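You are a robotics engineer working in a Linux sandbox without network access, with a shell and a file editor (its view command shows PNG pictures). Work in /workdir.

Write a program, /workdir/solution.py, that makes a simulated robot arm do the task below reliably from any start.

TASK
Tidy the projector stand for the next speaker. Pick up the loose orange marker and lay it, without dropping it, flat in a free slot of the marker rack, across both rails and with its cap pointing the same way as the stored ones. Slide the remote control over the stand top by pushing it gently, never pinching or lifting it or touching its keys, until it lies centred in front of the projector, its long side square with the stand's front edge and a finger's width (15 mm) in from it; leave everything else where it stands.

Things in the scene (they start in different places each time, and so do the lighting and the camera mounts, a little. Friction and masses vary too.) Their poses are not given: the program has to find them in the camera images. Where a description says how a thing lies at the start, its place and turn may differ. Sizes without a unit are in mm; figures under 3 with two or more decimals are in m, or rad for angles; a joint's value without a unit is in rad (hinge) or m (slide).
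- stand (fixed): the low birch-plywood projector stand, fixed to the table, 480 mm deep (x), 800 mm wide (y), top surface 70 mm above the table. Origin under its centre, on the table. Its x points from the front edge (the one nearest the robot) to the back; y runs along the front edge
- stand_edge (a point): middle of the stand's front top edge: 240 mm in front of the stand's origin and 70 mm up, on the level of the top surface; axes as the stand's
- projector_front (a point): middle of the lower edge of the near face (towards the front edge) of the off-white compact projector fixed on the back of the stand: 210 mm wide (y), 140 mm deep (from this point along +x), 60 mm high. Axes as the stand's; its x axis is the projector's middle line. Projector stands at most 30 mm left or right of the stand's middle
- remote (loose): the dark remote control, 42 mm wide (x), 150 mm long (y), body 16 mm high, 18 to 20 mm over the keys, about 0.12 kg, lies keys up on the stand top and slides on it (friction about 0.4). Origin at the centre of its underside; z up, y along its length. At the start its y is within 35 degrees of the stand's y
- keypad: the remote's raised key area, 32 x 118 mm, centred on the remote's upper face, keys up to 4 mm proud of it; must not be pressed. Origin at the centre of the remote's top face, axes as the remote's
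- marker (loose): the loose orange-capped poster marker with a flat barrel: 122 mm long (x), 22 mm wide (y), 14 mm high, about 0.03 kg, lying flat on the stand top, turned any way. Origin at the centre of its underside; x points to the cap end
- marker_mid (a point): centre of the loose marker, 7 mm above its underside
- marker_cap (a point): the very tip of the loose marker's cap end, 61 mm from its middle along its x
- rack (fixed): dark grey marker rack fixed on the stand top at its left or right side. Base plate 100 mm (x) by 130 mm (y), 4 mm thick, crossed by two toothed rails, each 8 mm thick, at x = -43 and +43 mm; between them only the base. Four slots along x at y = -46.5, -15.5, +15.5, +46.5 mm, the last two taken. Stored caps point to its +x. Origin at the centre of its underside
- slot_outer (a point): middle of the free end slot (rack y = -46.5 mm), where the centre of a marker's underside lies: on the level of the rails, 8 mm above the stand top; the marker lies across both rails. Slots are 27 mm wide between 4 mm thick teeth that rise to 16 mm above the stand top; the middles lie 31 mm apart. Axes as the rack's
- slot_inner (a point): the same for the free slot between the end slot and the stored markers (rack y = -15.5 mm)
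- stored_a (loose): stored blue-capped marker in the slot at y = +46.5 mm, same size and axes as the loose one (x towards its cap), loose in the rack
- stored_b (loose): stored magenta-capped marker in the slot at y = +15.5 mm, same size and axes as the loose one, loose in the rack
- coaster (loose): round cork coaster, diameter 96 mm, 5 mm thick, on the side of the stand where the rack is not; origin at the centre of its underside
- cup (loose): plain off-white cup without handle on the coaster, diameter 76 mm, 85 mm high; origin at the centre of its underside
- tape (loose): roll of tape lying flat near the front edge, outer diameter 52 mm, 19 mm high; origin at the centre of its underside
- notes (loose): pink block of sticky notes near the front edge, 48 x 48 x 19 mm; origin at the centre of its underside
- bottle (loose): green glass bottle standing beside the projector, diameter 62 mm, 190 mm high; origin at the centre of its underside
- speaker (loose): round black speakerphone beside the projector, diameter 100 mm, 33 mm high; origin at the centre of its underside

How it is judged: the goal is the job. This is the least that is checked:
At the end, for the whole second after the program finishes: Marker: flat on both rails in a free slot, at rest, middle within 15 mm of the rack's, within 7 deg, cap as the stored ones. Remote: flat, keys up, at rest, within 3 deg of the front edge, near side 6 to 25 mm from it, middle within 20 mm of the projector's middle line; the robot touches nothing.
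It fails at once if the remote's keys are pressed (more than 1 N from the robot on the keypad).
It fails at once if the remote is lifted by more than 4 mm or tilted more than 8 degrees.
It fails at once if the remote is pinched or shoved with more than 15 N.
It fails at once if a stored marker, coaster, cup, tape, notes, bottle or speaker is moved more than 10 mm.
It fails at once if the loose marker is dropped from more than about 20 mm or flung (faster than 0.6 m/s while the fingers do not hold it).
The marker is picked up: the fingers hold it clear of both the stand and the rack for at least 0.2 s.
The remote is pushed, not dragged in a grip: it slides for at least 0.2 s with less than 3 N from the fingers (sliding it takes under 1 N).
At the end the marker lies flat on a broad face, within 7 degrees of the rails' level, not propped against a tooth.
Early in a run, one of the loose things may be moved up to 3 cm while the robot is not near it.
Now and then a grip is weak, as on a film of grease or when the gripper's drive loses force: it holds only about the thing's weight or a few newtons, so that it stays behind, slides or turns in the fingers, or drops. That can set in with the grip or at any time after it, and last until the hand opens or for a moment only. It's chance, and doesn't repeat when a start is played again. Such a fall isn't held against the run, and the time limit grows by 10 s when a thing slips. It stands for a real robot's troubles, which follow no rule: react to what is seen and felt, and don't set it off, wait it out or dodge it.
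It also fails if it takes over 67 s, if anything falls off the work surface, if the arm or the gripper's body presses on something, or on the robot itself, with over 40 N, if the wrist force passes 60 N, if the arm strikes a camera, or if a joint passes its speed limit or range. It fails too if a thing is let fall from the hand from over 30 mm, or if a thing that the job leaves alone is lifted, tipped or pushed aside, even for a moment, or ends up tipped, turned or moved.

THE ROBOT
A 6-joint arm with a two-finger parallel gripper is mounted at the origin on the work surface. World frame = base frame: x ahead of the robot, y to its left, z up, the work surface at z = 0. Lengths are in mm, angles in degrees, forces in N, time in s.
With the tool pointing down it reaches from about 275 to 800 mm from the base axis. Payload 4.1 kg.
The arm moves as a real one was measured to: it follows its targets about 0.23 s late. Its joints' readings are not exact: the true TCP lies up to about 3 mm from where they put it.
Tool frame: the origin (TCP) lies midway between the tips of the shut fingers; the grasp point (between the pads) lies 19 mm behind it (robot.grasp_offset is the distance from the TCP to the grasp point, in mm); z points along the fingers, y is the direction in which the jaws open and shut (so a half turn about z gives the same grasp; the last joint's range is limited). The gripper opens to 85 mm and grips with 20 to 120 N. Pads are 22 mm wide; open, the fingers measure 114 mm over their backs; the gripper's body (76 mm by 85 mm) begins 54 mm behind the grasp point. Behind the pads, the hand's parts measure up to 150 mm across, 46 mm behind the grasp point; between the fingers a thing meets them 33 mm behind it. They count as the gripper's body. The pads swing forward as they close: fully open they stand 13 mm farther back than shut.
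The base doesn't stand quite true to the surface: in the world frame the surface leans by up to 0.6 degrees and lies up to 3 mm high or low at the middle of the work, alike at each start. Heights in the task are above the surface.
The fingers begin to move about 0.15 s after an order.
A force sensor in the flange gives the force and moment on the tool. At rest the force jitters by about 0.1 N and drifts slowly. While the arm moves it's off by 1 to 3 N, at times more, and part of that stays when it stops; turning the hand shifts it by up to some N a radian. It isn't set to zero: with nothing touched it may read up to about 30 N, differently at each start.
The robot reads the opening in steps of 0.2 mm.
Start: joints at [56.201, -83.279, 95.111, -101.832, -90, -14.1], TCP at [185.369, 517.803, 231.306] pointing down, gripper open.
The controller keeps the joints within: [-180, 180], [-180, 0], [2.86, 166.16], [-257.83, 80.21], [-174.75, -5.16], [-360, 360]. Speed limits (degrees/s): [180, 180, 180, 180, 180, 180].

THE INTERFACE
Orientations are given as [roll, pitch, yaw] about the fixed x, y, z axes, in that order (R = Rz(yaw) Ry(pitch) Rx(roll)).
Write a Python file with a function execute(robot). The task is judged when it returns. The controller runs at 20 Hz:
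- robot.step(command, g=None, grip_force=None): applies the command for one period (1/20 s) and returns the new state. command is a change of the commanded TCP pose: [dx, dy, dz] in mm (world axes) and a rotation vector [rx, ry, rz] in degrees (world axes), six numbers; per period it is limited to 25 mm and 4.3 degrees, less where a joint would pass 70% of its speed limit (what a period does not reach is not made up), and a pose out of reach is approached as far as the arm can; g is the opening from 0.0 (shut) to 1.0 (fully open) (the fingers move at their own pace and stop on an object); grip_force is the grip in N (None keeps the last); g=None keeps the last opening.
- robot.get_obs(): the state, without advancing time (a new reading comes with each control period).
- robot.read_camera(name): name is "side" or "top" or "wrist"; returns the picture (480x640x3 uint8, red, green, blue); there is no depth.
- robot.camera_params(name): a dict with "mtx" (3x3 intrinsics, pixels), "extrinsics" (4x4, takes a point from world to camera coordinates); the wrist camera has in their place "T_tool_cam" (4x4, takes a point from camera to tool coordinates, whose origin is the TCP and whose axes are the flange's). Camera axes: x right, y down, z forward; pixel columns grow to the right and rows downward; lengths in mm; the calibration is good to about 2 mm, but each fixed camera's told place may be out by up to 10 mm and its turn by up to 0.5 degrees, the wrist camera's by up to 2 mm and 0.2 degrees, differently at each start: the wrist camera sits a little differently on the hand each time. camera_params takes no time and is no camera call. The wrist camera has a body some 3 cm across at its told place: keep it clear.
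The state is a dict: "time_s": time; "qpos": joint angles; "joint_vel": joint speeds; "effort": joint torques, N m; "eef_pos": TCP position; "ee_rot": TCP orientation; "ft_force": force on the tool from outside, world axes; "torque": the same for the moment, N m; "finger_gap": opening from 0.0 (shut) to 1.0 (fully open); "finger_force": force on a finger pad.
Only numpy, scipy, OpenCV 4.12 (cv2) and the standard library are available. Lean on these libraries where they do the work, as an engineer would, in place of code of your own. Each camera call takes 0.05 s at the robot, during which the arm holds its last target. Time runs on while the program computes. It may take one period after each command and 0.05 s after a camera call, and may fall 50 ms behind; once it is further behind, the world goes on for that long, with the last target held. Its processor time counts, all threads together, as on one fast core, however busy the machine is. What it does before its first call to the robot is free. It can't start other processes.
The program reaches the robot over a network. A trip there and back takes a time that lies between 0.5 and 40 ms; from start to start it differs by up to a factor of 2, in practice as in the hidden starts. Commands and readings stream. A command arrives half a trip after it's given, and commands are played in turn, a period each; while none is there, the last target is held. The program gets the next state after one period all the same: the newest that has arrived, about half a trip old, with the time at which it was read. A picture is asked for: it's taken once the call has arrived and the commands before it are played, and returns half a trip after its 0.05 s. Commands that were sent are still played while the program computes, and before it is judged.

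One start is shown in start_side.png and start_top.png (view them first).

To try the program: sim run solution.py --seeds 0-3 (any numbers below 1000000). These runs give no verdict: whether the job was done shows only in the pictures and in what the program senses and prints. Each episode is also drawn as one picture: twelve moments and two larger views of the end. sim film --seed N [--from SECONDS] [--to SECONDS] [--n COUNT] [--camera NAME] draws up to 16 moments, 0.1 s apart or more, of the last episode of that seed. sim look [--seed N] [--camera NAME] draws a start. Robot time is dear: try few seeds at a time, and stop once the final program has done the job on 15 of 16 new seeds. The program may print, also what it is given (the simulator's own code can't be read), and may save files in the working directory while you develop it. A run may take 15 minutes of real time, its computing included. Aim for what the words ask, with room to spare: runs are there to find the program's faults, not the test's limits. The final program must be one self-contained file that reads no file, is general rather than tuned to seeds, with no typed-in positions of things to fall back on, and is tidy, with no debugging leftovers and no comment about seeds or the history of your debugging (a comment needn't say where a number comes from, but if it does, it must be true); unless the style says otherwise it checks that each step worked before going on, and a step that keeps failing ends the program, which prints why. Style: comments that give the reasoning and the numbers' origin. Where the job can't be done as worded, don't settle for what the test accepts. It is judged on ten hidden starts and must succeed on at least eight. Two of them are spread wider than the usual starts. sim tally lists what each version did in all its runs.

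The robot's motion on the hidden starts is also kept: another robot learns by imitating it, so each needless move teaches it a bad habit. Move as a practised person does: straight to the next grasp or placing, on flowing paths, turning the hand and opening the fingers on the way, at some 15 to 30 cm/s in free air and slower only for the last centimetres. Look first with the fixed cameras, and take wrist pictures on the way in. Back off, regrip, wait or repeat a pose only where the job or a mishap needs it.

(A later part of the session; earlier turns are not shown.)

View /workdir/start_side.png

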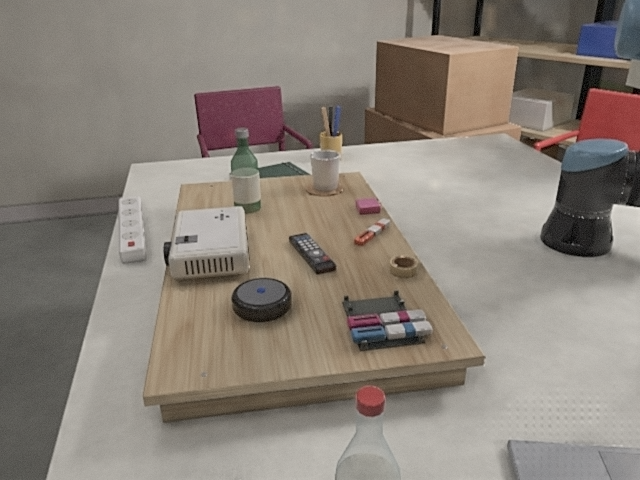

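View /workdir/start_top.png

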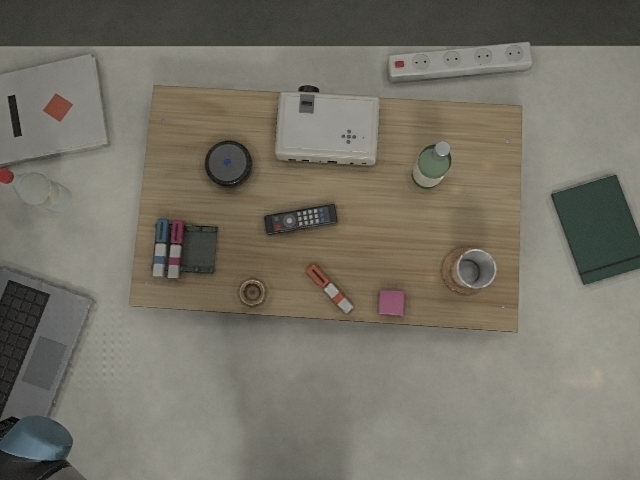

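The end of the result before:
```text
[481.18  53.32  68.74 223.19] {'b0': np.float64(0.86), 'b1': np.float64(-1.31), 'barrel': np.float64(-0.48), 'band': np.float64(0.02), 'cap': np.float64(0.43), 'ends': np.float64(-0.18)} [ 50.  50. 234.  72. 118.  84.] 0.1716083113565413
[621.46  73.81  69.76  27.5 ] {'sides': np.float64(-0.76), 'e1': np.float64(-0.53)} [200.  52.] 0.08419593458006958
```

```bash
cd /workdir; python3 - <<'E'
s=open('solution.py').read()
s=s.replace("BAND = (-33.0, -17.0)","BAND = (-33.9, -18.3)")
s=s.replace("parts=[box(-61, 61, -11, 11, 0, 14, 3)]","parts=[box(-60.8, 25, -10.5, 10.5, 0, 14, 3), box(14, 60.8, -11.4, 11.4, 0, 14, 3)]")
s=s.replace("parts=[box(-21, 21, -75, 75, 0, 16, 3)]","parts=[box(-20.3, 20.3, -74.7, 74.7, 0, 16, 3)]")
s=s.replace("# The cap's length, the orange band's place and all roundings were measured in wrist pictures.","# The band's place, the cap's length and the outlines' fine sizes were measured in wrist pictures.")
open('solution.py','w').write(s)
E
python3 t4.py
cat > wrap.py <<'E'

# ---- dev wrapper
import pickle, os, time as _t, traceback
_execute = execute
_add = Track.add
LOG = dict(steps=[], pics=[], fits=[])
def _ladd(self, view, *a, **k):
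    ok = _add(self, view, *a, **k)
    name = [n for n, m in globals().items() if m is self.model][0]
    LOG['fits'].append((len(LOG['pics']) - 1, name, ok, self.pose.copy(), view.project(to_world(self.pose, self.rows[:, :3])) if len(self.rows) else np.zeros((0, 2))))
    if VERBOSE and view.hand.any(): print('  t%.2f' % LOG['steps'][-1][1]['time_s'], 'pic', len(LOG['pics']) - 1, name, ok, self.pose.round(1), len(self.rows), 'rel', relative(view.hand, self.pose).round(1), 'v', view.velocity.round(0))
    return ok
Track.add = _ladd
VERBOSE = int('__V__')
class Spy:
    def __init__(s, r): s.r = r
    def __getattr__(s, n): return getattr(s.r, n)
    def step(s, c, **k):
        o = s.r.step(c, **k); LOG['steps'].append((np.array(c), o, k['g'])); return o
    def read_camera(s, n):
        im = s.r.read_camera(n); LOG['pics'].append((n, im, len(LOG['steps']), s.r.get_obs())); return im
def execute(robot):
    np.set_printoptions(suppress=True, linewidth=200)
    LOG['P'] = {n: robot.camera_params(n) for n in ('top', 'wrist')}
    try: _execute(Spy(robot))
    except Exception: print(traceback.format_exc())
    LOG['end'] = robot.read_camera('top'), robot.read_camera('wrist')
    f = 'd/run_%s_%d.pkl' % ('__TAG__', int(abs(LOG['P']['top']['extrinsics'][0][3]) * 100) % 10000)
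    pickle.dump(LOG, open(f, 'wb')); print(f)
E
cat > go.sh <<'E'
#!/bin/bash
# go.sh tag seeds verbose [extra]
(cat solution.py; sed "s/__TAG__/$1/; s/__V__/${3:-1}/" wrap.py; [ -n "$4" ] && cat $4) > dev.py; sim run dev.py --seeds $2
E
chmod +x go.sh; ./go.sh a 11
```

```text
0 True [481.1   53.21  67.73 223.19] 119 0.25 [481.1   53.21  67.73 223.19] [ 0.01  0.02 -0.18 -0.12 -0.23 -0.15] [31.62 61.24 58.54]
1 True [481.05  53.13  67.41 223.29] 139 0.24 [481.04  53.14  67.34 223.25] [-0.   -0.05 -0.28  0.12 -0.24 -0.2 ] [22.51 62.02 23.14]
2 True [481.26  53.24  68.7  223.36] 133 0.22 [481.07  53.15  67.56 223.29] [-0.03  0.06 -0.11   nan -0.15 -0.17] [14.73 61.95 21.86]
3 True [480.81  53.19  68.32 223.23] 132 0.18 [481.18  53.28  68.65 223.24] [ 0.06  0.01 -0.    0.07  0.15 -0.24] [16.2  59.35 24.26]
4 True [481.42  52.71  68.34 223.2 ] 152 0.10 [481.14  53.25  68.51 223.22] [ 0.09  0.03 -0.08  0.04 -0.01  0.13] [19.71 60.4  22.91]
5 True [480.87  53.44  67.63 223.27] 125 0.24 [480.97  53.11  67.45 223.25] [-0.02  0.03 -0.19 -0.2  -0.18 -0.23] [14.51 56.95 23.62]
6 True [481.2   53.52  68.25 223.1 ] 114 0.15 [481.01  53.15  67.54 223.24] [ 0.01  0.08 -0.06   nan -0.13 -0.03] [17.72 57.04 25.59]
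7 True [481.54  53.64  68.93 223.13] 130 0.10 [481.14  53.22  68.   223.22] [0.05 0.06 0.01  nan 0.05 0.23] [15.05 59.13 22.74]
8 True [480.8   54.17  68.69 223.03] 121 0.11 [481.01  53.29  67.58 223.22] [ 0.05  0.07 -0.     nan -0.04 -0.06] [15.53 58.94 25.61]
9 True [481.16  52.94  67.21 223.23] 125 0.25 [481.06  53.21  67.53 223.22] [-0.    0.03 -0.17 -0.22 -0.23 -0.21] [16.59 58.66 26.27]
10 True [480.45  53.77  68.08 223.23] 152 0.11 [480.47  53.78  68.16 223.23] [-0.    0.03 -0.05 -0.01 -0.03 -0.01] [14.63 62.78 89.61]
11 True [480.9   53.16  68.28 223.32] 132 0.21 [480.76  53.28  67.94 223.21] [ 0.07 -0.01 -0.05  0.07  0.17 -0.22] [14.12 60.91 23.12]
12 True [ 568.35 -256.81   71.07    6.46] 104 0.17 [ 568.35 -256.81   71.07    6.46]  [ 14.2  102.83 101.71]
13 True [ 568.27 -256.57   71.13    6.52] 63 0.27 [ 568.43 -256.71   70.83    6.45]  [ 15.55 103.79  37.35]
14 True [ 568.23 -256.34   71.09    6.57] 66 0.25 [ 568.63 -256.6    70.25    6.43]  [ 15.56 101.91  30.85]
16 True [621.58  73.59  70.1   27.47] 147 0.09 [621.58  73.59  70.1   27.47]  [15.29 46.25 46.78]
17 True [621.48  73.79  69.41  27.52] 125 0.06 [621.5   73.61  70.23  27.5 ]  [14.06 46.23 12.78]
seed 11: ran (18.09 s, 0.3 s of it while the program computed)
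  peaks (forces smoothed over 0.04 s; joint_speed as a share of its limit): {'wrist_N': 12.56, 'joint_speed': 0.34}
  printed:
      t2.48 pic 1 MARKER True [487.   28.9  70.3 295.6] 26 rel [ -88.   -25.7 -133.2 -174.6] v [ 118. -204. -114.   19.]
      t2.92 pic 2 MARKER True [487.7  28.1  64.2 296.2] 133 rel [ -28.7  -10.1  -98.  -178.4] v [  80.  -86. -126.    4.]
      t4.43 pic 3 MARKER True [488.4  30.4  64.5 297. ] 108 rel [   2.2   -0.8   -3.7 -179.2] v [0. 0. 0. 0.]
      t6.42 pic 5 RACK True [ 522.8 -277.6   68.3   -4.4] 69 rel [ -22.8   36.2  -51.4 -163.8] v [  21. -226.   -8.   37.]
      t6.72 pic 6 RACK True [ 522.5 -277.    68.5   -4.5] 164 rel [  -2.6   -8.3  -47.4 -172. ] v [  10. -116.  -14.   21.]
      t7.04 pic 7 RACK True [ 522.3 -276.4   68.6   -4.7] 211 rel [   2.7  -36.   -43.3 -177.2] v [  4. -63. -11.  12.]
      t8.91 pic 8 MARKER True [ 519.1 -323.2   76.7   -4.7] 146 rel [   1.7   -0.5  -14.  -179.3] v [  1.  -1. 102.  -0.]
      t10.48 pic 10 REMOTE True [614.2 -52.   72.   29.2] 139 rel [  -3.9  -39.   -66.6 -173.4] v [ 80. 184.  -3.  22.]
      t10.79 pic 11 REMOTE True [614.4 -51.3  70.3  29.3] 289 rel [  25.9  -11.6  -58.8 -177.9] v [ 36.  85. -73.  10.]
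      t12.26 pic 12 REMOTE True [613.6 -52.5  70.2  29. ] 126 rel [  35.2    0.9    8.  -179.9] v [-24. -13.   0.  -8.]
      t12.26 pic 12 FRONT_EDGE False [424.2  50.2  70.3  -4.9] 0 rel [ 151.2 -180.7    8.1  146.2] v [-24. -13.   0.  -8.]
    True [  35.2    0.9    8.  -179.9] [161.5 -86.3  -0.1  33.9] False [-36.  -0.   0.   0.]
      t12.78 pic 13 REMOTE True [596.7 -50.9  70.2  16.2] 122 rel [  30.3    1.8    8.  -179.1] v [-68. -12.   0. -54.]
      t12.78 pic 13 FRONT_EDGE False [424.2  50.2  70.3  -4.9] 0 rel [ 169.9 -141.4    8.1  159.8] v [-68. -12.   0. -54.]
    True [  30.3    1.8    8.  -179.1] [144.5 -86.1  -0.1  21.1] False [-36.  -0.   0.   0.]
      t13.29 pic 14 REMOTE True [561.9 -36.1  70.2 -11.1] 120 rel [  30.2    2.2    7.9 -179.5] v [-73.  21.   0. -61.]
      t13.29 pic 14 FRONT_EDGE False [424.2  50.2  70.3  -4.9] 0 rel [ 182.5  -54.7    8.  -173.3] v [-73.  21.   0. -61.]
    True [  30.2    2.2    7.9 -179.5] [108.6 -74.3  -0.1  -6.2] False [-36.  -0.   0.   0.]
      t13.80 pic 15 REMOTE True [536.4  -6.3  70.2 327.6] 120 rel [  29.9    2.7    7.9 -180. ] v [-46.  75.  -0.   3.]
      t13.80 pic 15 FRONT_EDGE False [424.2  50.2  70.3  -4.9] 0 rel [ 155.    15.1    8.  -152.5] v [-46.  75.  -0.   3.]
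    True [  29.9    2.7    7.9 -180. ] [ 80.7 -46.7  -0.1 -27.5] False [-36.  -0.   0.   0.]
      t14.31 pic 16 REMOTE True [511.3  26.4  70.2 338.7] 120 rel [  30.1    3.     7.9 -179.9] v [-57.  83.   0.  41.]
      t14.31 pic 16 FRONT_EDGE False [424.2  50.2  70.3  -4.9] 0 rel [ 120.    12.6    8.1 -163.5] v [-57.  83.   0.  41.]
    True [  30.1    3.     7.9 -179.9] [ 52.9 -16.3  -0.1 -16.4] False [-36.  -0.   0.   0.]
      t14.82 pic 17 REMOTE True [478.7  43.6  70.2 354.5] 121 rel [  30.2    3.3    7.9 -179.9] v [-58.  16.   0.   6.]
      t14.82 pic 17 FRONT_EDGE True [424.1  50.3  70.3  -5.2] 35 rel [  85.2    2.1    8.  -179.5] v [-58.  16.   0.   6.]
    True [  30.2    3.3    7.9 -179.9] [18.9 -1.9 -0.1 -0.6] True [-36.1   0.1   0.   -0.3]
      t15.59 pic 18 REMOTE True [461.8  46.3  70.2 355. ] 120 rel [  30.3    3.4    7.9 -179.9] v [-1.  0.  0. -0.]
    True [  30.3    3.4    7.9 -179.9] [ 1.9 -0.6 -0.1  0.1]
    d/run_a_9.pkl
seed 11 drawn, picture: /workdir/pics/film_3_11.png
1 run
```

```bash
cd /workdir; cat > show.py <<'E'
import sys,pickle,cv2,numpy as np
np.set_printoptions(precision=1,suppress=True,linewidth=200)
L=pickle.load(open(sys.argv[1],'rb'))
if sys.argv[2]=='t':
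    a,b=map(float,sys.argv[3:5])
    for c,o,g in L['steps']:
        if a<=o['time_s']<=b: print('%.2f'%o['time_s'],c[[0,1,2,5]]*20,o['eef_pos'],'%.1f'%o['ee_rot'][2],o['ft_force'],'gap %.1f f %.1f g %.2f'%(o['finger_gap']*85,o['finger_force'],g))
else:
    out=[]
    for i in map(int,sys.argv[3:]):
        q=(L['pics'][i][1] if i>=0 else L['end'][0])[...,::-1].copy()
        for k,n,ok,p,uv in L['fits']:
            if k==i:
                for e in uv: cv2.circle(q,tuple(np.int32(e+.5)),1,(0,255,0) if ok else (0,0,255),-1)
        cv2.putText(q,str(i),(5,25),0,.8,(255,0,0),2); out.append(q)
    while len(out)%3: out.append(out[0]*0)
    cv2.imwrite('m.png',np.vstack([np.hstack(out[k:k+3]) for k in range(0,len(out),3)]))
E
python3 show.py d/run_a_9.pkl p 1 2 3 5 6 7 8 18 -1; python3 show.py d/run_a_9.pkl t 2 12.5
```

View /workdir/m.png

View /workdir/pics/film_3_11.png

```text
2.03 [ 135.9 -230.   -68.8   22. ] [372.2 204.6 234.9] 100.4 [-10.4   8.3  -9.6] gap 40.1 f 0.0 g 0.47
2.08 [ 135.9 -230.   -98.8   22. ] [379.  193.1 234.3] 101.5 [-11.6   8.   -8. ] gap 40.1 f 0.0 g 0.47
2.13 [ 135.9 -230.  -107.8   22. ] [385.8 181.6 233.1] 102.6 [-10.1   7.6  -8.3] gap 40.1 f 0.0 g 0.47
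2.18 [ 135.9 -230.  -113.2   22. ] [392.6 170.2 230.9] 103.7 [-10.6   7.5  -9.9] gap 40.1 f 0.0 g 0.47
2.23 [ 135.9 -230.  -117.5   22. ] [399.4 158.7 227.8] 104.8 [-11.7   8.2  -9.5] gap 40.1 f 0.0 g 0.47
2.28 [ 127.2 -215.3 -121.    20.6] [406.2 147.2 223.9] 105.9 [-10.    6.5  -8.3] gap 40.1 f 0.0 g 0.47
2.33 [ 117.2 -198.3 -122.5   19. ] [413.  135.8 219.5] 107.0 [-10.2   6.9  -9.7] gap 40.1 f 0.0 g 0.47
2.38 [ 107.2 -181.4 -122.3   17.4] [419.7 124.5 214.5] 108.1 [-9.7  8.  -9. ] gap 40.1 f 0.0 g 0.47
2.43 [  97.2 -164.5 -120.4   15.8] [426.2 113.5 209.2] 109.1 [-10.3   7.1  -8.2] gap 40.1 f 0.0 g 0.47
2.48 [  87.3 -147.7 -117.3   14.1] [432.3 102.9 203.6] 110.1 [-9.4  6.7 -8.3] gap 40.1 f 0.0 g 0.47
2.67 [ 108.6 -135.9 -147.3    9.5] [449.1  73.  185.1] 112.9 [-10.6   7.   -9.2] gap 40.1 f 0.0 g 0.47
2.72 [ 114.1 -112.3 -150.     4.9] [451.6  68.5 182.2] 113.3 [-11.5   8.   -9.3] gap 40.1 f 0.0 g 0.47
2.77 [ 100.4  -95.2 -150.     3.7] [454.4  64.3 178.9] 113.7 [-10.5   8.2  -8. ] gap 40.1 f 0.0 g 0.47
2.82 [  85.7  -81.3 -150.     3.2] [457.8  59.9 174.6] 114.0 [-8.9  7.2 -7.9] gap 40.1 f 0.0 g 0.47
2.87 [  71.2  -67.5 -143.     2.6] [461.8  55.3 169.4] 114.3 [-10.6   7.9  -9.1] gap 40.1 f 0.0 g 0.47
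2.92 [  56.7  -53.8 -130.     2.1] [465.9  50.8 163.4] 114.6 [-11.3   8.1  -8.3] gap 40.1 f 0.0 g 0.47
3.03 [  45.3  -43.1 -132.     7.1] [474.5  41.6 148.8] 115.0 [-9.1  7.4 -9.2] gap 40.1 f 0.0 g 0.47
3.08 [  32.3  -30.8 -117.2    5.1] [477.1  38.8 143.8] 115.2 [-10.3   7.4  -8.2] gap 40.1 f 0.0 g 0.47
3.13 [  19.8  -18.8 -120.     3.1] [479.5  36.5 139. ] 115.3 [-10.8   8.   -8.6] gap 40.1 f 0.0 g 0.47
3.18 [   8.3   -7.9 -120.     1.3] [481.6  34.4 134. ] 115.5 [-11.3   7.7  -9.3] gap 40.1 f 0.0 g 0.47
3.23 [   0.1   -0.1 -120.     0. ] [483.4  32.6 128.7] 115.7 [-9.9  6.9 -9.3] gap 40.1 f 0.0 g 0.47
3.28 [   0.    0. -120.    0.] [484.8  31.2 123.3] 115.9 [-10.4   8.   -9.6] gap 40.1 f 0.0 g 0.47
3.33 [   0.    0. -120.    0.] [485.9  30.2 117.6] 116.0 [-9.4  8.  -9.7] gap 40.1 f 0.0 g 0.47
3.38 [   0.    0. -120.    0.] [486.6  29.5 111.8] 116.1 [-10.9   8.7  -9.8] gap 40.1 f 0.0 g 0.47
3.43 [   0.     0.  -104.8    0. ] [487.1  29.  106. ] 116.1 [-8.9  8.  -8.6] gap 40.1 f 0.0 g 0.47
3.48 [  0.    0.  -78.6   0. ] [487.4  28.6 100.1] 116.2 [-10.    8.5  -8.2] gap 40.1 f 0.0 g 0.47
3.53 [  0.   0. -59.   0.] [487.6  28.5  94.3] 116.2 [-10.1   6.6  -7.9] gap 40.1 f 0.0 g 0.47
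3.58 [  0.    0.  -44.2   0. ] [487.7  28.3  89. ] 116.2 [-10.7   7.6  -8.7] gap 40.1 f 0.0 g 0.47
3.63 [  0.   0. -35.   0.] [487.8  28.2  84.3] 116.2 [-10.3   9.2  -9.3] gap 40.1 f 0.0 g 0.47
3.68 [  0.    0.  -27.5   0. ] [487.8  28.2  80.2] 116.2 [-11.1   8.9  -8.7] gap 40.1 f 0.0 g 0.47
3.73 [  0.    0.  -10.2   0. ] [487.8  28.2  76.8] 116.2 [-10.8   8.8  -9.2] gap 40.1 f 0.0 g 0.47
3.78 [0. 0. 0. 0.] [487.7  28.1  74. ] 116.2 [-10.3   8.2  -9.4] gap 40.1 f 0.0 g 0.47
3.83 [0. 0. 0. 0.] [487.8  28.1  72. ] 116.2 [-9.9  8.3 -9.8] gap 40.1 f 0.0 g 0.47
3.88 [0. 0. 0. 0.] [487.7  28.1  70.4] 116.2 [-10.4   8.8  -9.5] gap 40.1 f 0.0 g 0.47
3.93 [0. 0. 0. 0.] [487.7  28.1  69.3] 116.2 [-10.6   8.2  -9.4] gap 40.1 f 0.0 g 0.47
3.98 [0. 0. 0. 0.] [487.7  28.1  68.5] 116.2 [-10.3   8.5  -8.7] gap 40.1 f 0.0 g 0.47
4.03 [0. 0. 0. 0.] [487.7  28.1  68.1] 116.2 [-10.4   8.3  -9. ] gap 40.1 f 0.0 g 0.47
4.08 [0. 0. 0. 0.] [487.7  28.1  67.8] 116.2 [-10.8   8.1  -9.1] gap 40.1 f 0.0 g 0.47
4.13 [0 0 0 0] [487.7  28.1  67.5] 116.2 [-10.8   7.8  -9.2] gap 40.1 f 0.0 g 0.00
4.18 [0 0 0 0] [487.7  28.1  67.4] 116.2 [-10.8   8.1  -9.1] gap 40.1 f 0.0 g 0.00
4.23 [0 0 0 0] [487.8  28.1  67.3] 116.2 [-10.4   8.3  -8.9] gap 40.1 f 0.0 g 0.00
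4.28 [0 0 0 0] [487.7  28.1  67.3] 116.2 [-10.5   7.9  -9. ] gap 35.3 f 0.2 g 0.00
4.33 [0 0 0 0] [488.3  28.2  67.7] 116.3 [-7.5  9.7 -0.1] gap 28.1 f 4.7 g 0.00
4.38 [0 0 0 0] [488.7  28.1  68.1] 116.3 [-11.4  11.   10.2] gap 21.2 f 29.6 g 0.00
4.43 [0 0 0 0] [488.6  28.1  68.1] 116.3 [-8.4 10.   2.1] gap 21.2 f 28.5 g 0.00
4.55 [ 0.  0. 30.  0.] [488.7  28.1  68.1] 116.3 [-8.5  9.7  2.2] gap 21.2 f 28.5 g 0.00
4.60 [ 0.  0. 60.  0.] [488.6  28.1  68.2] 116.3 [-7.9  9.6 -0.9] gap 21.2 f 27.8 g 0.00
4.65 [ 0.  0. 90.  0.] [488.4  28.1  68.3] 116.3 [-8.8  8.2 -7.9] gap 21.2 f 25.6 g 0.00
4.70 [  0.   0. 120.   0.] [487.8  28.1  68.8] 116.2 [-10.9   8.  -10.7] gap 21.2 f 25.0 g 0.00
4.75 [  0.   0. 150.   0.] [487.6  28.1  70.5] 116.2 [-10.3   9.  -10.9] gap 21.2 f 25.0 g 0.00
4.80 [  0.    0.  144.9   0. ] [487.6  28.1  73.4] 116.2 [-10.6   8.6 -10.2] gap 21.2 f 25.0 g 0.00
4.85 [  2.5 -25.4 124.6   4.2] [487.7  28.1  77.5] 116.2 [-10.2   8.1 -10.2] gap 21.2 f 25.0 g 0.00
4.90 [  4.9 -50.8 104.4   8.3] [487.8  28.1  82.6] 116.3 [-11.3   8.8 -10.5] gap 21.2 f 25.0 g 0.00
4.95 [  7.4 -76.2  84.3  12.5] [487.9  27.7  88.2] 116.3 [ -9.7   7.6 -10.8] gap 21.2 f 25.0 g 0.00
5.07 [   9.8 -101.6   64.5   16.6] [488.4  24.9 100.6] 116.8 [-11.9   8.3  -8.9] gap 21.2 f 25.0 g 0.00
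5.12 [  12.3 -127.    45.1   20.8] [488.5  23.4 104.6] 117.0 [-11.6   9.1  -8.8] gap 21.2 f 25.0 g 0.00
5.17 [  14.7 -152.4   26.5   24.9] [488.7  21.3 107.9] 117.4 [-10.1   9.1  -9.3] gap 21.2 f 25.0 g 0.00
5.22 [  17.2 -177.8    9.1   29.1] [488.9  18.1 110.9] 117.9 [-10.7   9.4 -10.6] gap 21.2 f 25.0 g 0.00
5.27 [  19.6 -203.2    0.    33.2] [489.4  13.8 113.4] 118.6 [-9.9  8.4 -8.8] gap 21.2 f 25.0 g 0.00
5.32 [  22.1 -228.6    0.    37.4] [490.    8.1 115.4] 119.6 [-11.3   9.6  -9.7] gap 21.2 f 25.0 g 0.00
5.37 [  22.9 -237.1    0.    38.7] [490.7   1.3 116.9] 120.7 [-10.7   9.9  -9.2] gap 21.2 f 25.0 g 0.00
5.42 [  22.9 -237.1    0.    38.7] [491.6  -6.9 117.9] 122.0 [-10.6   9.4  -9.6] gap 21.2 f 25.0 g 0.00
5.47 [  22.9 -237.1    0.    38.7] [492.5 -16.1 118.6] 123.5 [-10.5   9.9 -10.6] gap 21.2 f 25.0 g 0.00
5.52 [  22.9 -237.1    0.    38.7] [493.6 -26.1 119. ] 125.2 [-9.3 10.  -9.5] gap 21.2 f 25.0 g 0.00
5.57 [  22.9 -237.1    0.    38.7] [494.7 -36.7 119.3] 126.9 [-9.3  9.4 -9.7] gap 21.2 f 25.0 g 0.00
5.62 [  22.9 -237.1    0.    38.7] [495.8 -47.8 119.5] 128.7 [-10.7   9.6 -10. ] gap 21.2 f 25.0 g 0.00
5.67 [  22.9 -237.1    0.    38.7] [497.  -59.1 119.7] 130.5 [-10.8   8.6 -11.7] gap 21.2 f 25.0 g 0.00
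5.72 [  22.9 -237.1    0.    38.7] [498.2 -70.6 119.8] 132.4 [-11.9   6.8  -9.8] gap 21.2 f 25.0 g 0.00
5.77 [  22.9 -237.1    0.    38.7] [499.3 -82.2 119.8] 134.3 [-11.    6.5 -10.4] gap 21.2 f 25.0 g 0.00
5.82 [  22.9 -237.1    0.    38.7] [500.5 -93.9 119.9] 136.2 [-10.1   6.7 -10. ] gap 21.2 f 25.0 g 0.00
5.87 [  22.9 -237.1    0.    38.7] [ 501.6 -105.7  119.9] 138.2 [-9.5  8.1 -8.6] gap 21.2 f 25.0 g 0.00
5.92 [  22.9 -237.1    0.    38.7] [ 502.8 -117.5  119.9] 140.1 [ -8.7  10.1 -10.5] gap 21.2 f 25.0 g 0.00
5.97 [  22.9 -237.1    0.    38.7] [ 503.9 -129.3  119.9] 142.0 [-10.4   8.8 -10.7] gap 21.2 f 25.0 g 0.00
6.02 [  22.9 -237.1    0.    38.7] [ 505.1 -141.1  119.9] 143.9 [-10.1   8.2 -11. ] gap 21.2 f 25.0 g 0.00
6.07 [  22.9 -237.1    0.    38.7] [ 506.2 -152.9  120. ] 145.9 [-10.1   9.3  -8.4] gap 21.2 f 25.0 g 0.00
6.12 [  22.9 -237.1    0.    38.7] [ 507.4 -164.8  120. ] 147.8 [-9.4  9.1 -8.5] gap 21.2 f 25.0 g 0.00
6.17 [  22.9 -237.1    0.    38.7] [ 508.5 -176.6  120. ] 149.7 [-9.8  9.3 -9.6] gap 21.2 f 25.0 g 0.00
6.22 [  22.9 -237.1    0.    38.7] [ 509.6 -188.5  120. ] 151.7 [-9.6 10.  -9.3] gap 21.2 f 25.0 g 0.00
6.27 [  22.3 -230.8   -3.6   37.7] [ 510.8 -200.3  120. ] 153.6 [ -9.4   9.5 -10.4] gap 21.2 f 25.0 g 0.00
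6.32 [  20.6 -213.3  -22.    34.9] [ 511.9 -212.2  120. ] 155.6 [ -9.4   9.1 -10.7] gap 21.2 f 25.0 g 0.00
6.37 [  18.9 -195.9  -23.8   32. ] [ 513.1 -223.9  120. ] 157.5 [-9.9  8.7 -9.6] gap 21.2 f 25.0 g 0.00
6.42 [  17.2 -178.4  -23.4   29.2] [ 514.2 -235.5  119.7] 159.3 [ -9.4  10.5 -11.6] gap 21.2 f 25.0 g 0.00
6.58 [  13.4 -157.   -20.7   29.2] [ 516.8 -266.2  117.7] 164.3 [ -9.2   8.8 -10. ] gap 21.2 f 25.0 g 0.00
6.62 [  12.  -140.3  -19.8   26.1] [ 517.1 -272.1  117.1] 165.3 [-10.2  11.6 -10.5] gap 21.2 f 25.0 g 0.00
6.67 [  10.5 -123.6  -18.2   23. ] [ 517.6 -277.6  116.6] 166.2 [ -9.4  10.2 -10.4] gap 21.2 f 25.0 g 0.00
6.72 [   9.1 -107.1  -16.2   19.9] [ 518.1 -283.3  116. ] 167.3 [-8.5 11.2 -9.8] gap 21.2 f 25.0 g 0.00
6.84 [  5.5 -88.5 -15.3  16.4] [ 519.2 -296.5  114.3] 169.6 [ -9.9   9.9 -10. ] gap 21.2 f 25.0 g 0.00
6.89 [  4.5 -72.1 -12.   13.4] [ 519.5 -300.8  113.7] 170.4 [-8.7 10.2 -8.8] gap 21.2 f 25.0 g 0.00
6.94 [  3.5 -55.9  -8.8  10.4] [ 519.8 -304.7  113.1] 171.1 [-8.   9.9 -9.2] gap 21.2 f 25.0 g 0.00
6.99 [  2.5 -40.   -6.8   7.4] [ 520.  -308.4  112.6] 171.8 [-8.7 10.  -9.5] gap 21.2 f 25.0 g 0.00
7.04 [  1.5 -24.6  -4.9   4.6] [ 520.3 -311.9  112. ] 172.4 [-9.3 10.7 -9.8] gap 21.2 f 25.0 g 0.00
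7.16 [ -5.4  -2.7 -34.9  -0.5] [ 520.7 -318.4  111. ] 173.6 [-10.4  10.4  -9.5] gap 21.2 f 25.0 g 0.00
7.21 [ -1.2   3.6 -64.9  -0.8] [ 520.7 -320.1  110.6] 173.9 [-9.8 10.  -9.5] gap 21.2 f 25.0 g 0.00
7.26 [  0.    0.  -94.9   0. ] [ 520.8 -321.4  110. ] 174.2 [-9.2 10.6 -9.2] gap 21.2 f 25.0 g 0.00
7.31 [  0.    0.  -97.8   0. ] [ 520.8 -322.3  108.8] 174.3 [-9.9 10.1 -9.3] gap 21.2 f 25.0 g 0.00
7.36 [  0.    0.  -73.4   0. ] [ 520.8 -322.8  106.7] 174.4 [ -9.6  10.7 -10. ] gap 21.2 f 25.0 g 0.00
7.41 [  0.   0. -55.   0.] [ 520.8 -323.2  103.8] 174.5 [-10.1  10.  -10. ] gap 21.2 f 25.0 g 0.00
7.46 [  0.    0.  -41.3   0. ] [ 520.7 -323.4  100.6] 174.5 [-9.7  9.8 -9.7] gap 21.2 f 25.0 g 0.00
7.51 [  0.   0. -31.   0.] [ 520.7 -323.5   97.3] 174.5 [-10.3  11.   -9.5] gap 21.2 f 25.0 g 0.00
7.56 [  0.    0.  -23.2   0. ] [ 520.7 -323.6   94.3] 174.6 [-10.   10.2  -9.4] gap 21.2 f 25.0 g 0.00
7.61 [  0.    0.  -17.4   0. ] [ 520.7 -323.6   91.6] 174.6 [-10.4  10.5 -10.2] gap 21.2 f 25.0 g 0.00
7.66 [  0.    0.  -13.1   0. ] [ 520.7 -323.7   89.4] 174.6 [-9.8 10.8 -9.1] gap 21.2 f 25.0 g 0.00
7.71 [  0.   0. -10.   0.] [ 520.6 -323.7   87.5] 174.6 [-9.6 10.4 -9.4] gap 21.2 f 25.0 g 0.00
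7.76 [  0.   0. -10.   0.] [ 520.6 -323.7   86. ] 174.6 [-9.8  9.9 -9. ] gap 21.2 f 25.0 g 0.00
7.81 [  0.   0. -10.   0.] [ 520.6 -323.7   84.8] 174.6 [-8.9 10.2 -9.2] gap 21.2 f 25.0 g 0.00
7.86 [  0.   0. -10.   0.] [ 520.6 -323.7   83.9] 174.6 [-9.3 10.2 -9.7] gap 21.2 f 25.0 g 0.00
7.91 [  0.   0. -10.   0.] [ 520.6 -323.7   83.1] 174.6 [-9.9  9.8 -9.6] gap 21.2 f 25.0 g 0.00
7.96 [  0.   0. -10.   0.] [ 520.6 -323.7   82.3] 174.6 [-9.9 10.7 -9.8] gap 21.2 f 25.0 g 0.00
8.01 [  0.   0. -10.   0.] [ 520.6 -323.7   81.7] 174.6 [-9.8 10.2 -9.4] gap 21.2 f 25.0 g 0.00
8.06 [  0.   0. -10.   0.] [ 520.6 -323.7   81.1] 174.6 [-9.6 10.  -9.3] gap 21.2 f 25.0 g 0.00
8.11 [  0.   0. -10.   0.] [ 520.6 -323.7   80.6] 174.6 [-9.4 10.5 -9.3] gap 21.2 f 25.0 g 0.00
8.16 [ 0.   0.  -9.2  0. ] [ 520.6 -323.7   80. ] 174.6 [-8.9 10.2 -9.3] gap 21.2 f 25.0 g 0.00
8.21 [0. 0. 0. 0.] [ 520.6 -323.7   79.5] 174.6 [-9.3 10.1 -8.9] gap 21.2 f 25.0 g 0.00
8.26 [0. 0. 0. 0.] [ 520.7 -323.8   79.3] 174.6 [-10.9  11.1  -1.6] gap 21.2 f 25.9 g 0.00
8.31 [ 1.8 -2.4 29.7  0. ] [ 520.9 -324.    79.2] 174.6 [-10.8  11.5   1.1] gap 21.2 f 26.3 g 0.00
8.36 [0 0 0 0] [ 520.9 -324.1   79.2] 174.6 [-11.4  11.3   1.4] gap 21.2 f 26.3 g 0.40
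8.41 [0 0 0 0] [ 520.9 -324.1   79.3] 174.6 [-10.5  10.6  -1.8] gap 21.2 f 25.9 g 0.40
8.46 [0 0 0 0] [ 520.9 -324.1   79.3] 174.6 [-9.7  9.9 -4. ] gap 21.2 f 25.6 g 0.40
8.51 [0 0 0 0] [ 520.8 -323.9   79.2] 174.6 [-9.5 10.1 -9.6] gap 26.0 f 0.0 g 0.40
8.56 [0 0 0 0] [ 520.7 -323.9   79.1] 174.6 [-9.8 10.1 -9.3] gap 32.9 f 0.0 g 0.40
8.61 [ 0.  0. 30.  0.] [ 520.7 -323.9   79.1] 174.6 [-9.8 10.  -9.3] gap 33.9 f 0.0 g 0.40
8.66 [ 0.  0. 60.  0.] [ 520.7 -323.8   79.2] 174.6 [-9.5 10.3 -9.2] gap 34.1 f 0.0 g 0.40
8.71 [ 0.  0. 90.  0.] [ 520.7 -323.8   79.6] 174.6 [-10.   10.1  -9.7] gap 34.1 f 0.0 g 0.40
8.76 [  0.   0. 120.   0.] [ 520.7 -323.8   80.6] 174.6 [-10.   10.2  -9.8] gap 34.1 f 0.0 g 0.40
8.81 [  0.   0. 150.   0.] [ 520.6 -323.8   82.5] 174.6 [-9.9 10.  -9.3] gap 34.1 f 0.0 g 0.40
8.86 [  0.    0.  163.1   0. ] [ 520.7 -323.8   85.4] 174.6 [-9.   9.6 -9.3] gap 34.1 f 0.0 g 0.40
8.91 [  0.    0.  142.7   0. ] [ 520.7 -323.8   89.6] 174.6 [ -9.8   9.6 -10. ] gap 34.1 f 0.0 g 0.40
9.08 [ 11.2  25.3 120.4   3. ] [ 521.  -324.1  107.7] 174.6 [-10.   10.1  -8.9] gap 34.1 f 0.0 g 1.00
9.13 [ 22.5  50.7 100.2   6. ] [ 521.  -323.9  111. ] 174.6 [-9.8  9.2 -9.7] gap 34.1 f 0.0 g 1.00
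9.18 [33.7 76.  80.2  9.1] [ 521.  -323.6  114.3] 174.6 [-9.2  9.3 -9.3] gap 34.1 f 0.0 g 1.00
9.23 [ 45.  101.3  60.5  12.1] [ 521.3 -322.7  118. ] 174.7 [-9.4  9.3 -9.4] gap 38.7 f 0.0 g 1.00
9.28 [ 56.2 126.7  41.2  15.1] [ 522.1 -321.1  121.9] 174.9 [-9.5  9.8 -9.3] gap 45.9 f 0.0 g 1.00
9.33 [ 67.5 152.   22.8  18.1] [ 523.2 -318.6  125.6] 175.2 [-9.7 10.8 -9.8] gap 53.2 f 0.0 g 1.00
9.38 [ 78.7 177.3   5.8  21.1] [ 524.8 -315.1  129. ] 175.6 [ -9.6  10.1 -10.1] gap 60.6 f 0.0 g 1.00
9.43 [ 90.  202.7   0.   24.2] [ 526.9 -310.4  131.8] 176.2 [-9.9 10.3 -9.4] gap 67.8 f 0.0 g 1.00
9.48 [101.2 228.    0.   27.2] [ 529.6 -304.6  134. ] 176.9 [ -9.6  10.1 -10.2] gap 74.6 f 0.0 g 1.00
9.53 [105.  236.5   0.   28.2] [ 532.8 -297.6  135.6] 177.7 [ -9.8  10.  -10.3] gap 81.1 f 0.0 g 1.00
9.58 [105.  236.5   0.   28.2] [ 536.5 -289.3  136.6] 178.7 [-10.4   8.8  -9.2] gap 84.9 f 0.0 g 1.00
9.63 [105.  236.5   0.   28.2] [ 540.7 -280.1  137.3] 179.8 [-10.1  10.8  -9.6] gap 84.9 f 0.0 g 1.00
9.68 [105.  236.5   0.   28.2] [ 545.3 -270.   137.8] -179.0 [ -8.7   9.1 -10.6] gap 84.9 f 0.0 g 1.00
9.73 [105.  236.5   0.   28.2] [ 550.1 -259.3  138.1] -177.7 [-10.   10.8  -9.9] gap 84.9 f 0.0 g 1.00
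9.78 [105.  236.5   0.   28.2] [ 555.1 -248.3  138.3] -176.4 [-10.6   9.5  -9.7] gap 84.9 f 0.0 g 1.00
9.83 [105.  236.5   0.   28.2] [ 560.1 -237.   138.4] -175.0 [-9.9  8.9 -8.4] gap 84.9 f 0.0 g 1.00
9.88 [105.  236.5   0.   28.2] [ 565.3 -225.5  138.5] -173.7 [-11.    8.7  -8.5] gap 84.9 f 0.0 g 1.00
9.93 [105.  236.5   0.   28.2] [ 570.5 -213.9  138.5] -172.3 [-10.8  10.   -8.1] gap 84.9 f 0.0 g 1.00
9.98 [105.  236.5   0.   28.2] [ 575.7 -202.3  138.6] -170.9 [-9.1 11.  -8.6] gap 84.9 f 0.0 g 1.00
10.03 [105.  236.5   0.   28.2] [ 580.9 -190.6  138.6] -169.5 [-9.4 10.5 -8.7] gap 84.9 f 0.0 g 1.00
10.08 [105.  236.5   0.   28.2] [ 586.1 -178.8  138.6] -168.1 [-8.3 11.4 -8. ] gap 84.9 f 0.0 g 1.00
10.13 [105.  236.5   0.   28.2] [ 591.4 -167.1  138.6] -166.7 [-8.6 12.5 -8.9] gap 84.9 f 0.0 g 1.00
10.18 [ 99.5 224.2   0.   26.7] [ 596.6 -155.3  138.6] -165.3 [-10.5  10.8  -8.8] gap 84.9 f 0.0 g 1.00
10.23 [ 91.8 206.8   0.   24.6] [ 601.8 -143.5  138.6] -163.9 [ -7.6  10.8 -10.7] gap 84.9 f 0.0 g 1.00
10.28 [ 84.1 189.4   0.   22.6] [ 607.  -131.9  138.6] -162.5 [-9.4 10.3 -9.1] gap 84.9 f 0.0 g 1.00
10.33 [ 76.4 172.    0.   20.5] [ 612.  -120.5  138.6] -161.1 [-10.1  11.2 -10.5] gap 84.9 f 0.0 g 1.00
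10.38 [ 68.7 154.7   0.   18.4] [ 616.8 -109.7  138.6] -159.8 [-11.1  11.1  -9.5] gap 84.9 f 0.0 g 1.00
10.43 [ 61.  137.4 -21.7  16.4] [621.3 -99.3 138.6] -158.6 [-10.3  12.9  -8. ] gap 84.9 f 0.0 g 1.00
10.48 [ 53.4 120.2 -47.1  14.3] [625.5 -89.7 138.6] -157.5 [-9.1 11.9 -9.7] gap 84.9 f 0.0 g 1.00
10.59 [ 47.5 110.4 -77.1  12.3] [633.3 -71.7 137.7] -155.3 [-9.3 11.8 -9.1] gap 84.9 f 0.0 g 1.00
10.64 [  40.1   93.1 -107.1   10.4] [635.9 -65.6 136.8] -154.6 [-10.5  11.8  -8.1] gap 84.9 f 0.0 g 1.00
10.69 [  32.7   75.9 -108.     8.5] [638.2 -60.2 135.4] -154.0 [-10.3  12.1  -8.2] gap 84.9 f 0.0 g 1.00
10.74 [ 25.4  58.9 -96.6   6.6] [640.4 -55.2 133.1] -153.4 [-9.8 11.4 -9.5] gap 84.9 f 0.0 g 1.00
10.79 [ 18.2  42.2 -84.2   4.7] [642.4 -50.5 129.9] -152.9 [-10.8  11.7  -9.3] gap 84.9 f 0.0 g 1.00
10.91 [ 11.6  32.9 -76.2   4.2] [646.  -41.7 121.1] -151.9 [-10.3  12.7 -10.4] gap 84.9 f 0.0 g 1.00
10.96 [   6.1   17.3 -106.2    2.2] [647.1 -39.1 117.9] -151.6 [-9.3 11.9 -9.4] gap 84.9 f 0.0 g 1.00
11.01 [   1.2    3.3 -120.     0.4] [648.  -37.  114.9] -151.3 [-10.6  12.   -9.5] gap 84.9 f 0.0 g 1.00
11.06 [   0.    0. -120.    0.] [648.7 -35.3 111.5] -151.2 [-10.1  11.4  -8.6] gap 84.9 f 0.0 g 1.00
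11.11 [   0.    0. -120.    0.] [649.2 -34.  107.4] -151.0 [-10.9  12.   -9.3] gap 84.9 f 0.0 g 1.00
11.16 [   0.    0. -120.    0.] [649.6 -33.1 102.8] -150.9 [-10.1  13.3  -8.6] gap 84.9 f 0.0 g 1.00
11.21 [   0.     0.  -102.4    0. ] [649.9 -32.5  97.8] -150.8 [-9.9 11.3 -8.8] gap 84.9 f 0.0 g 1.00
11.26 [  0.    0.  -80.1   0. ] [650.1 -32.1  92.4] -150.8 [-9.7 10.5 -9.6] gap 84.9 f 0.0 g 1.00
11.31 [  0.    0.  -60.1   0. ] [650.1 -31.8  87. ] -150.7 [-9.7 11.6 -9.5] gap 84.9 f 0.0 g 1.00
11.36 [  0.   0. -45.   0.] [650.2 -31.6  81.9] -150.7 [-10.3  11.9  -8.7] gap 84.9 f 0.0 g 1.00
11.41 [  0.    0.  -26.3   0. ] [650.2 -31.4  77.3] -150.7 [-10.8  11.8  -9.3] gap 84.9 f 0.0 g 1.00
11.46 [ 0.  0. -9.  0.] [650.2 -31.4  73.3] -150.7 [-10.   12.2  -9.9] gap 84.9 f 0.0 g 1.00
11.51 [0. 0. 0. 0.] [650.1 -31.3  70. ] -150.7 [-9.9 11.9 -9.4] gap 84.9 f 0.0 g 1.00
11.56 [0. 0. 0. 0.] [650.2 -31.3  67.6] -150.7 [-10.4  11.6  -9.6] gap 84.9 f 0.0 g 1.00
11.61 [0. 0. 0. 0.] [650.1 -31.3  65.8] -150.7 [-9.9 11.7 -9.7] gap 84.9 f 0.0 g 1.00
11.66 [0. 0. 0. 0.] [650.1 -31.2  64.6] -150.7 [-10.1  11.6  -9.5] gap 84.9 f 0.0 g 1.00
11.71 [0. 0. 0. 0.] [650.1 -31.2  63.8] -150.7 [-9.7 11.6 -9.2] gap 84.9 f 0.0 g 1.00
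11.76 [0. 0. 0. 0.] [650.1 -31.2  63.2] -150.7 [-9.6 11.7 -8.8] gap 84.9 f 0.0 g 1.00
11.81 [0. 0. 0. 0.] [650.1 -31.2  62.9] -150.7 [-9.9 11.7 -8.7] gap 84.9 f 0.0 g 1.00
11.86 [-26.2 -14.7   0.   -0. ] [650.1 -31.2  62.7] -150.7 [-10.4  11.8  -8.8] gap 84.9 f 0.0 g 1.00
11.91 [-26.2 -14.7   0.    0. ] [650.1 -31.3  62.5] -150.7 [-10.2  11.6  -8.9] gap 84.9 f 0.0 g 1.00
11.96 [-26.2 -14.7   0.    0. ] [649.8 -31.5  62.4] -150.7 [-10.   11.6  -8.7] gap 84.9 f 0.0 g 1.00
12.01 [-26.2 -14.7   0.    0. ] [649.3 -31.7  62.4] -150.7 [-9.8 12.2 -8.7] gap 84.9 f 0.0 g 1.00
12.06 [-26.2 -14.7   0.    0. ] [648.5 -32.1  62.3] -150.7 [-10.2  11.9  -8.7] gap 84.9 f 0.0 g 1.00
12.11 [-26.2 -14.7   0.    0. ] [647.5 -32.7  62.3] -150.7 [-9.8 11.8 -8.6] gap 84.9 f 0.0 g 1.00
12.16 [-24.3 -12.    0.  -21. ] [646.4 -33.3  62.3] -150.7 [-10.   12.   -8.3] gap 84.9 f 0.0 g 1.00
12.21 [-24.5 -11.5   0.  -21. ] [645.3 -33.9  62.3] -150.7 [-9.8 11.9 -9.3] gap 84.9 f 0.0 g 1.00
12.26 [-28.  -12.5   0.  -23.8] [644.1 -34.6  62.3] -151.0 [-9.8 11.4 -9.1] gap 84.9 f 0.0 g 1.00
12.38 [-34.  -14.1   0.  -28.6] [641.4 -36.   62.3] -152.2 [-10.2  11.6  -9.3] gap 84.9 f 0.0 g 1.00
12.43 [-41.2 -15.7   0.  -34.3] [640.4 -36.5  62.3] -152.8 [-8.9 11.7 -9. ] gap 84.9 f 0.1 g 1.00
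12.47 [-50.  -17.1   0.  -41.1] [639.4 -37.   62.3] -153.5 [-9.6 11.7 -9.3] gap 84.9 f 0.1 g 1.00
```

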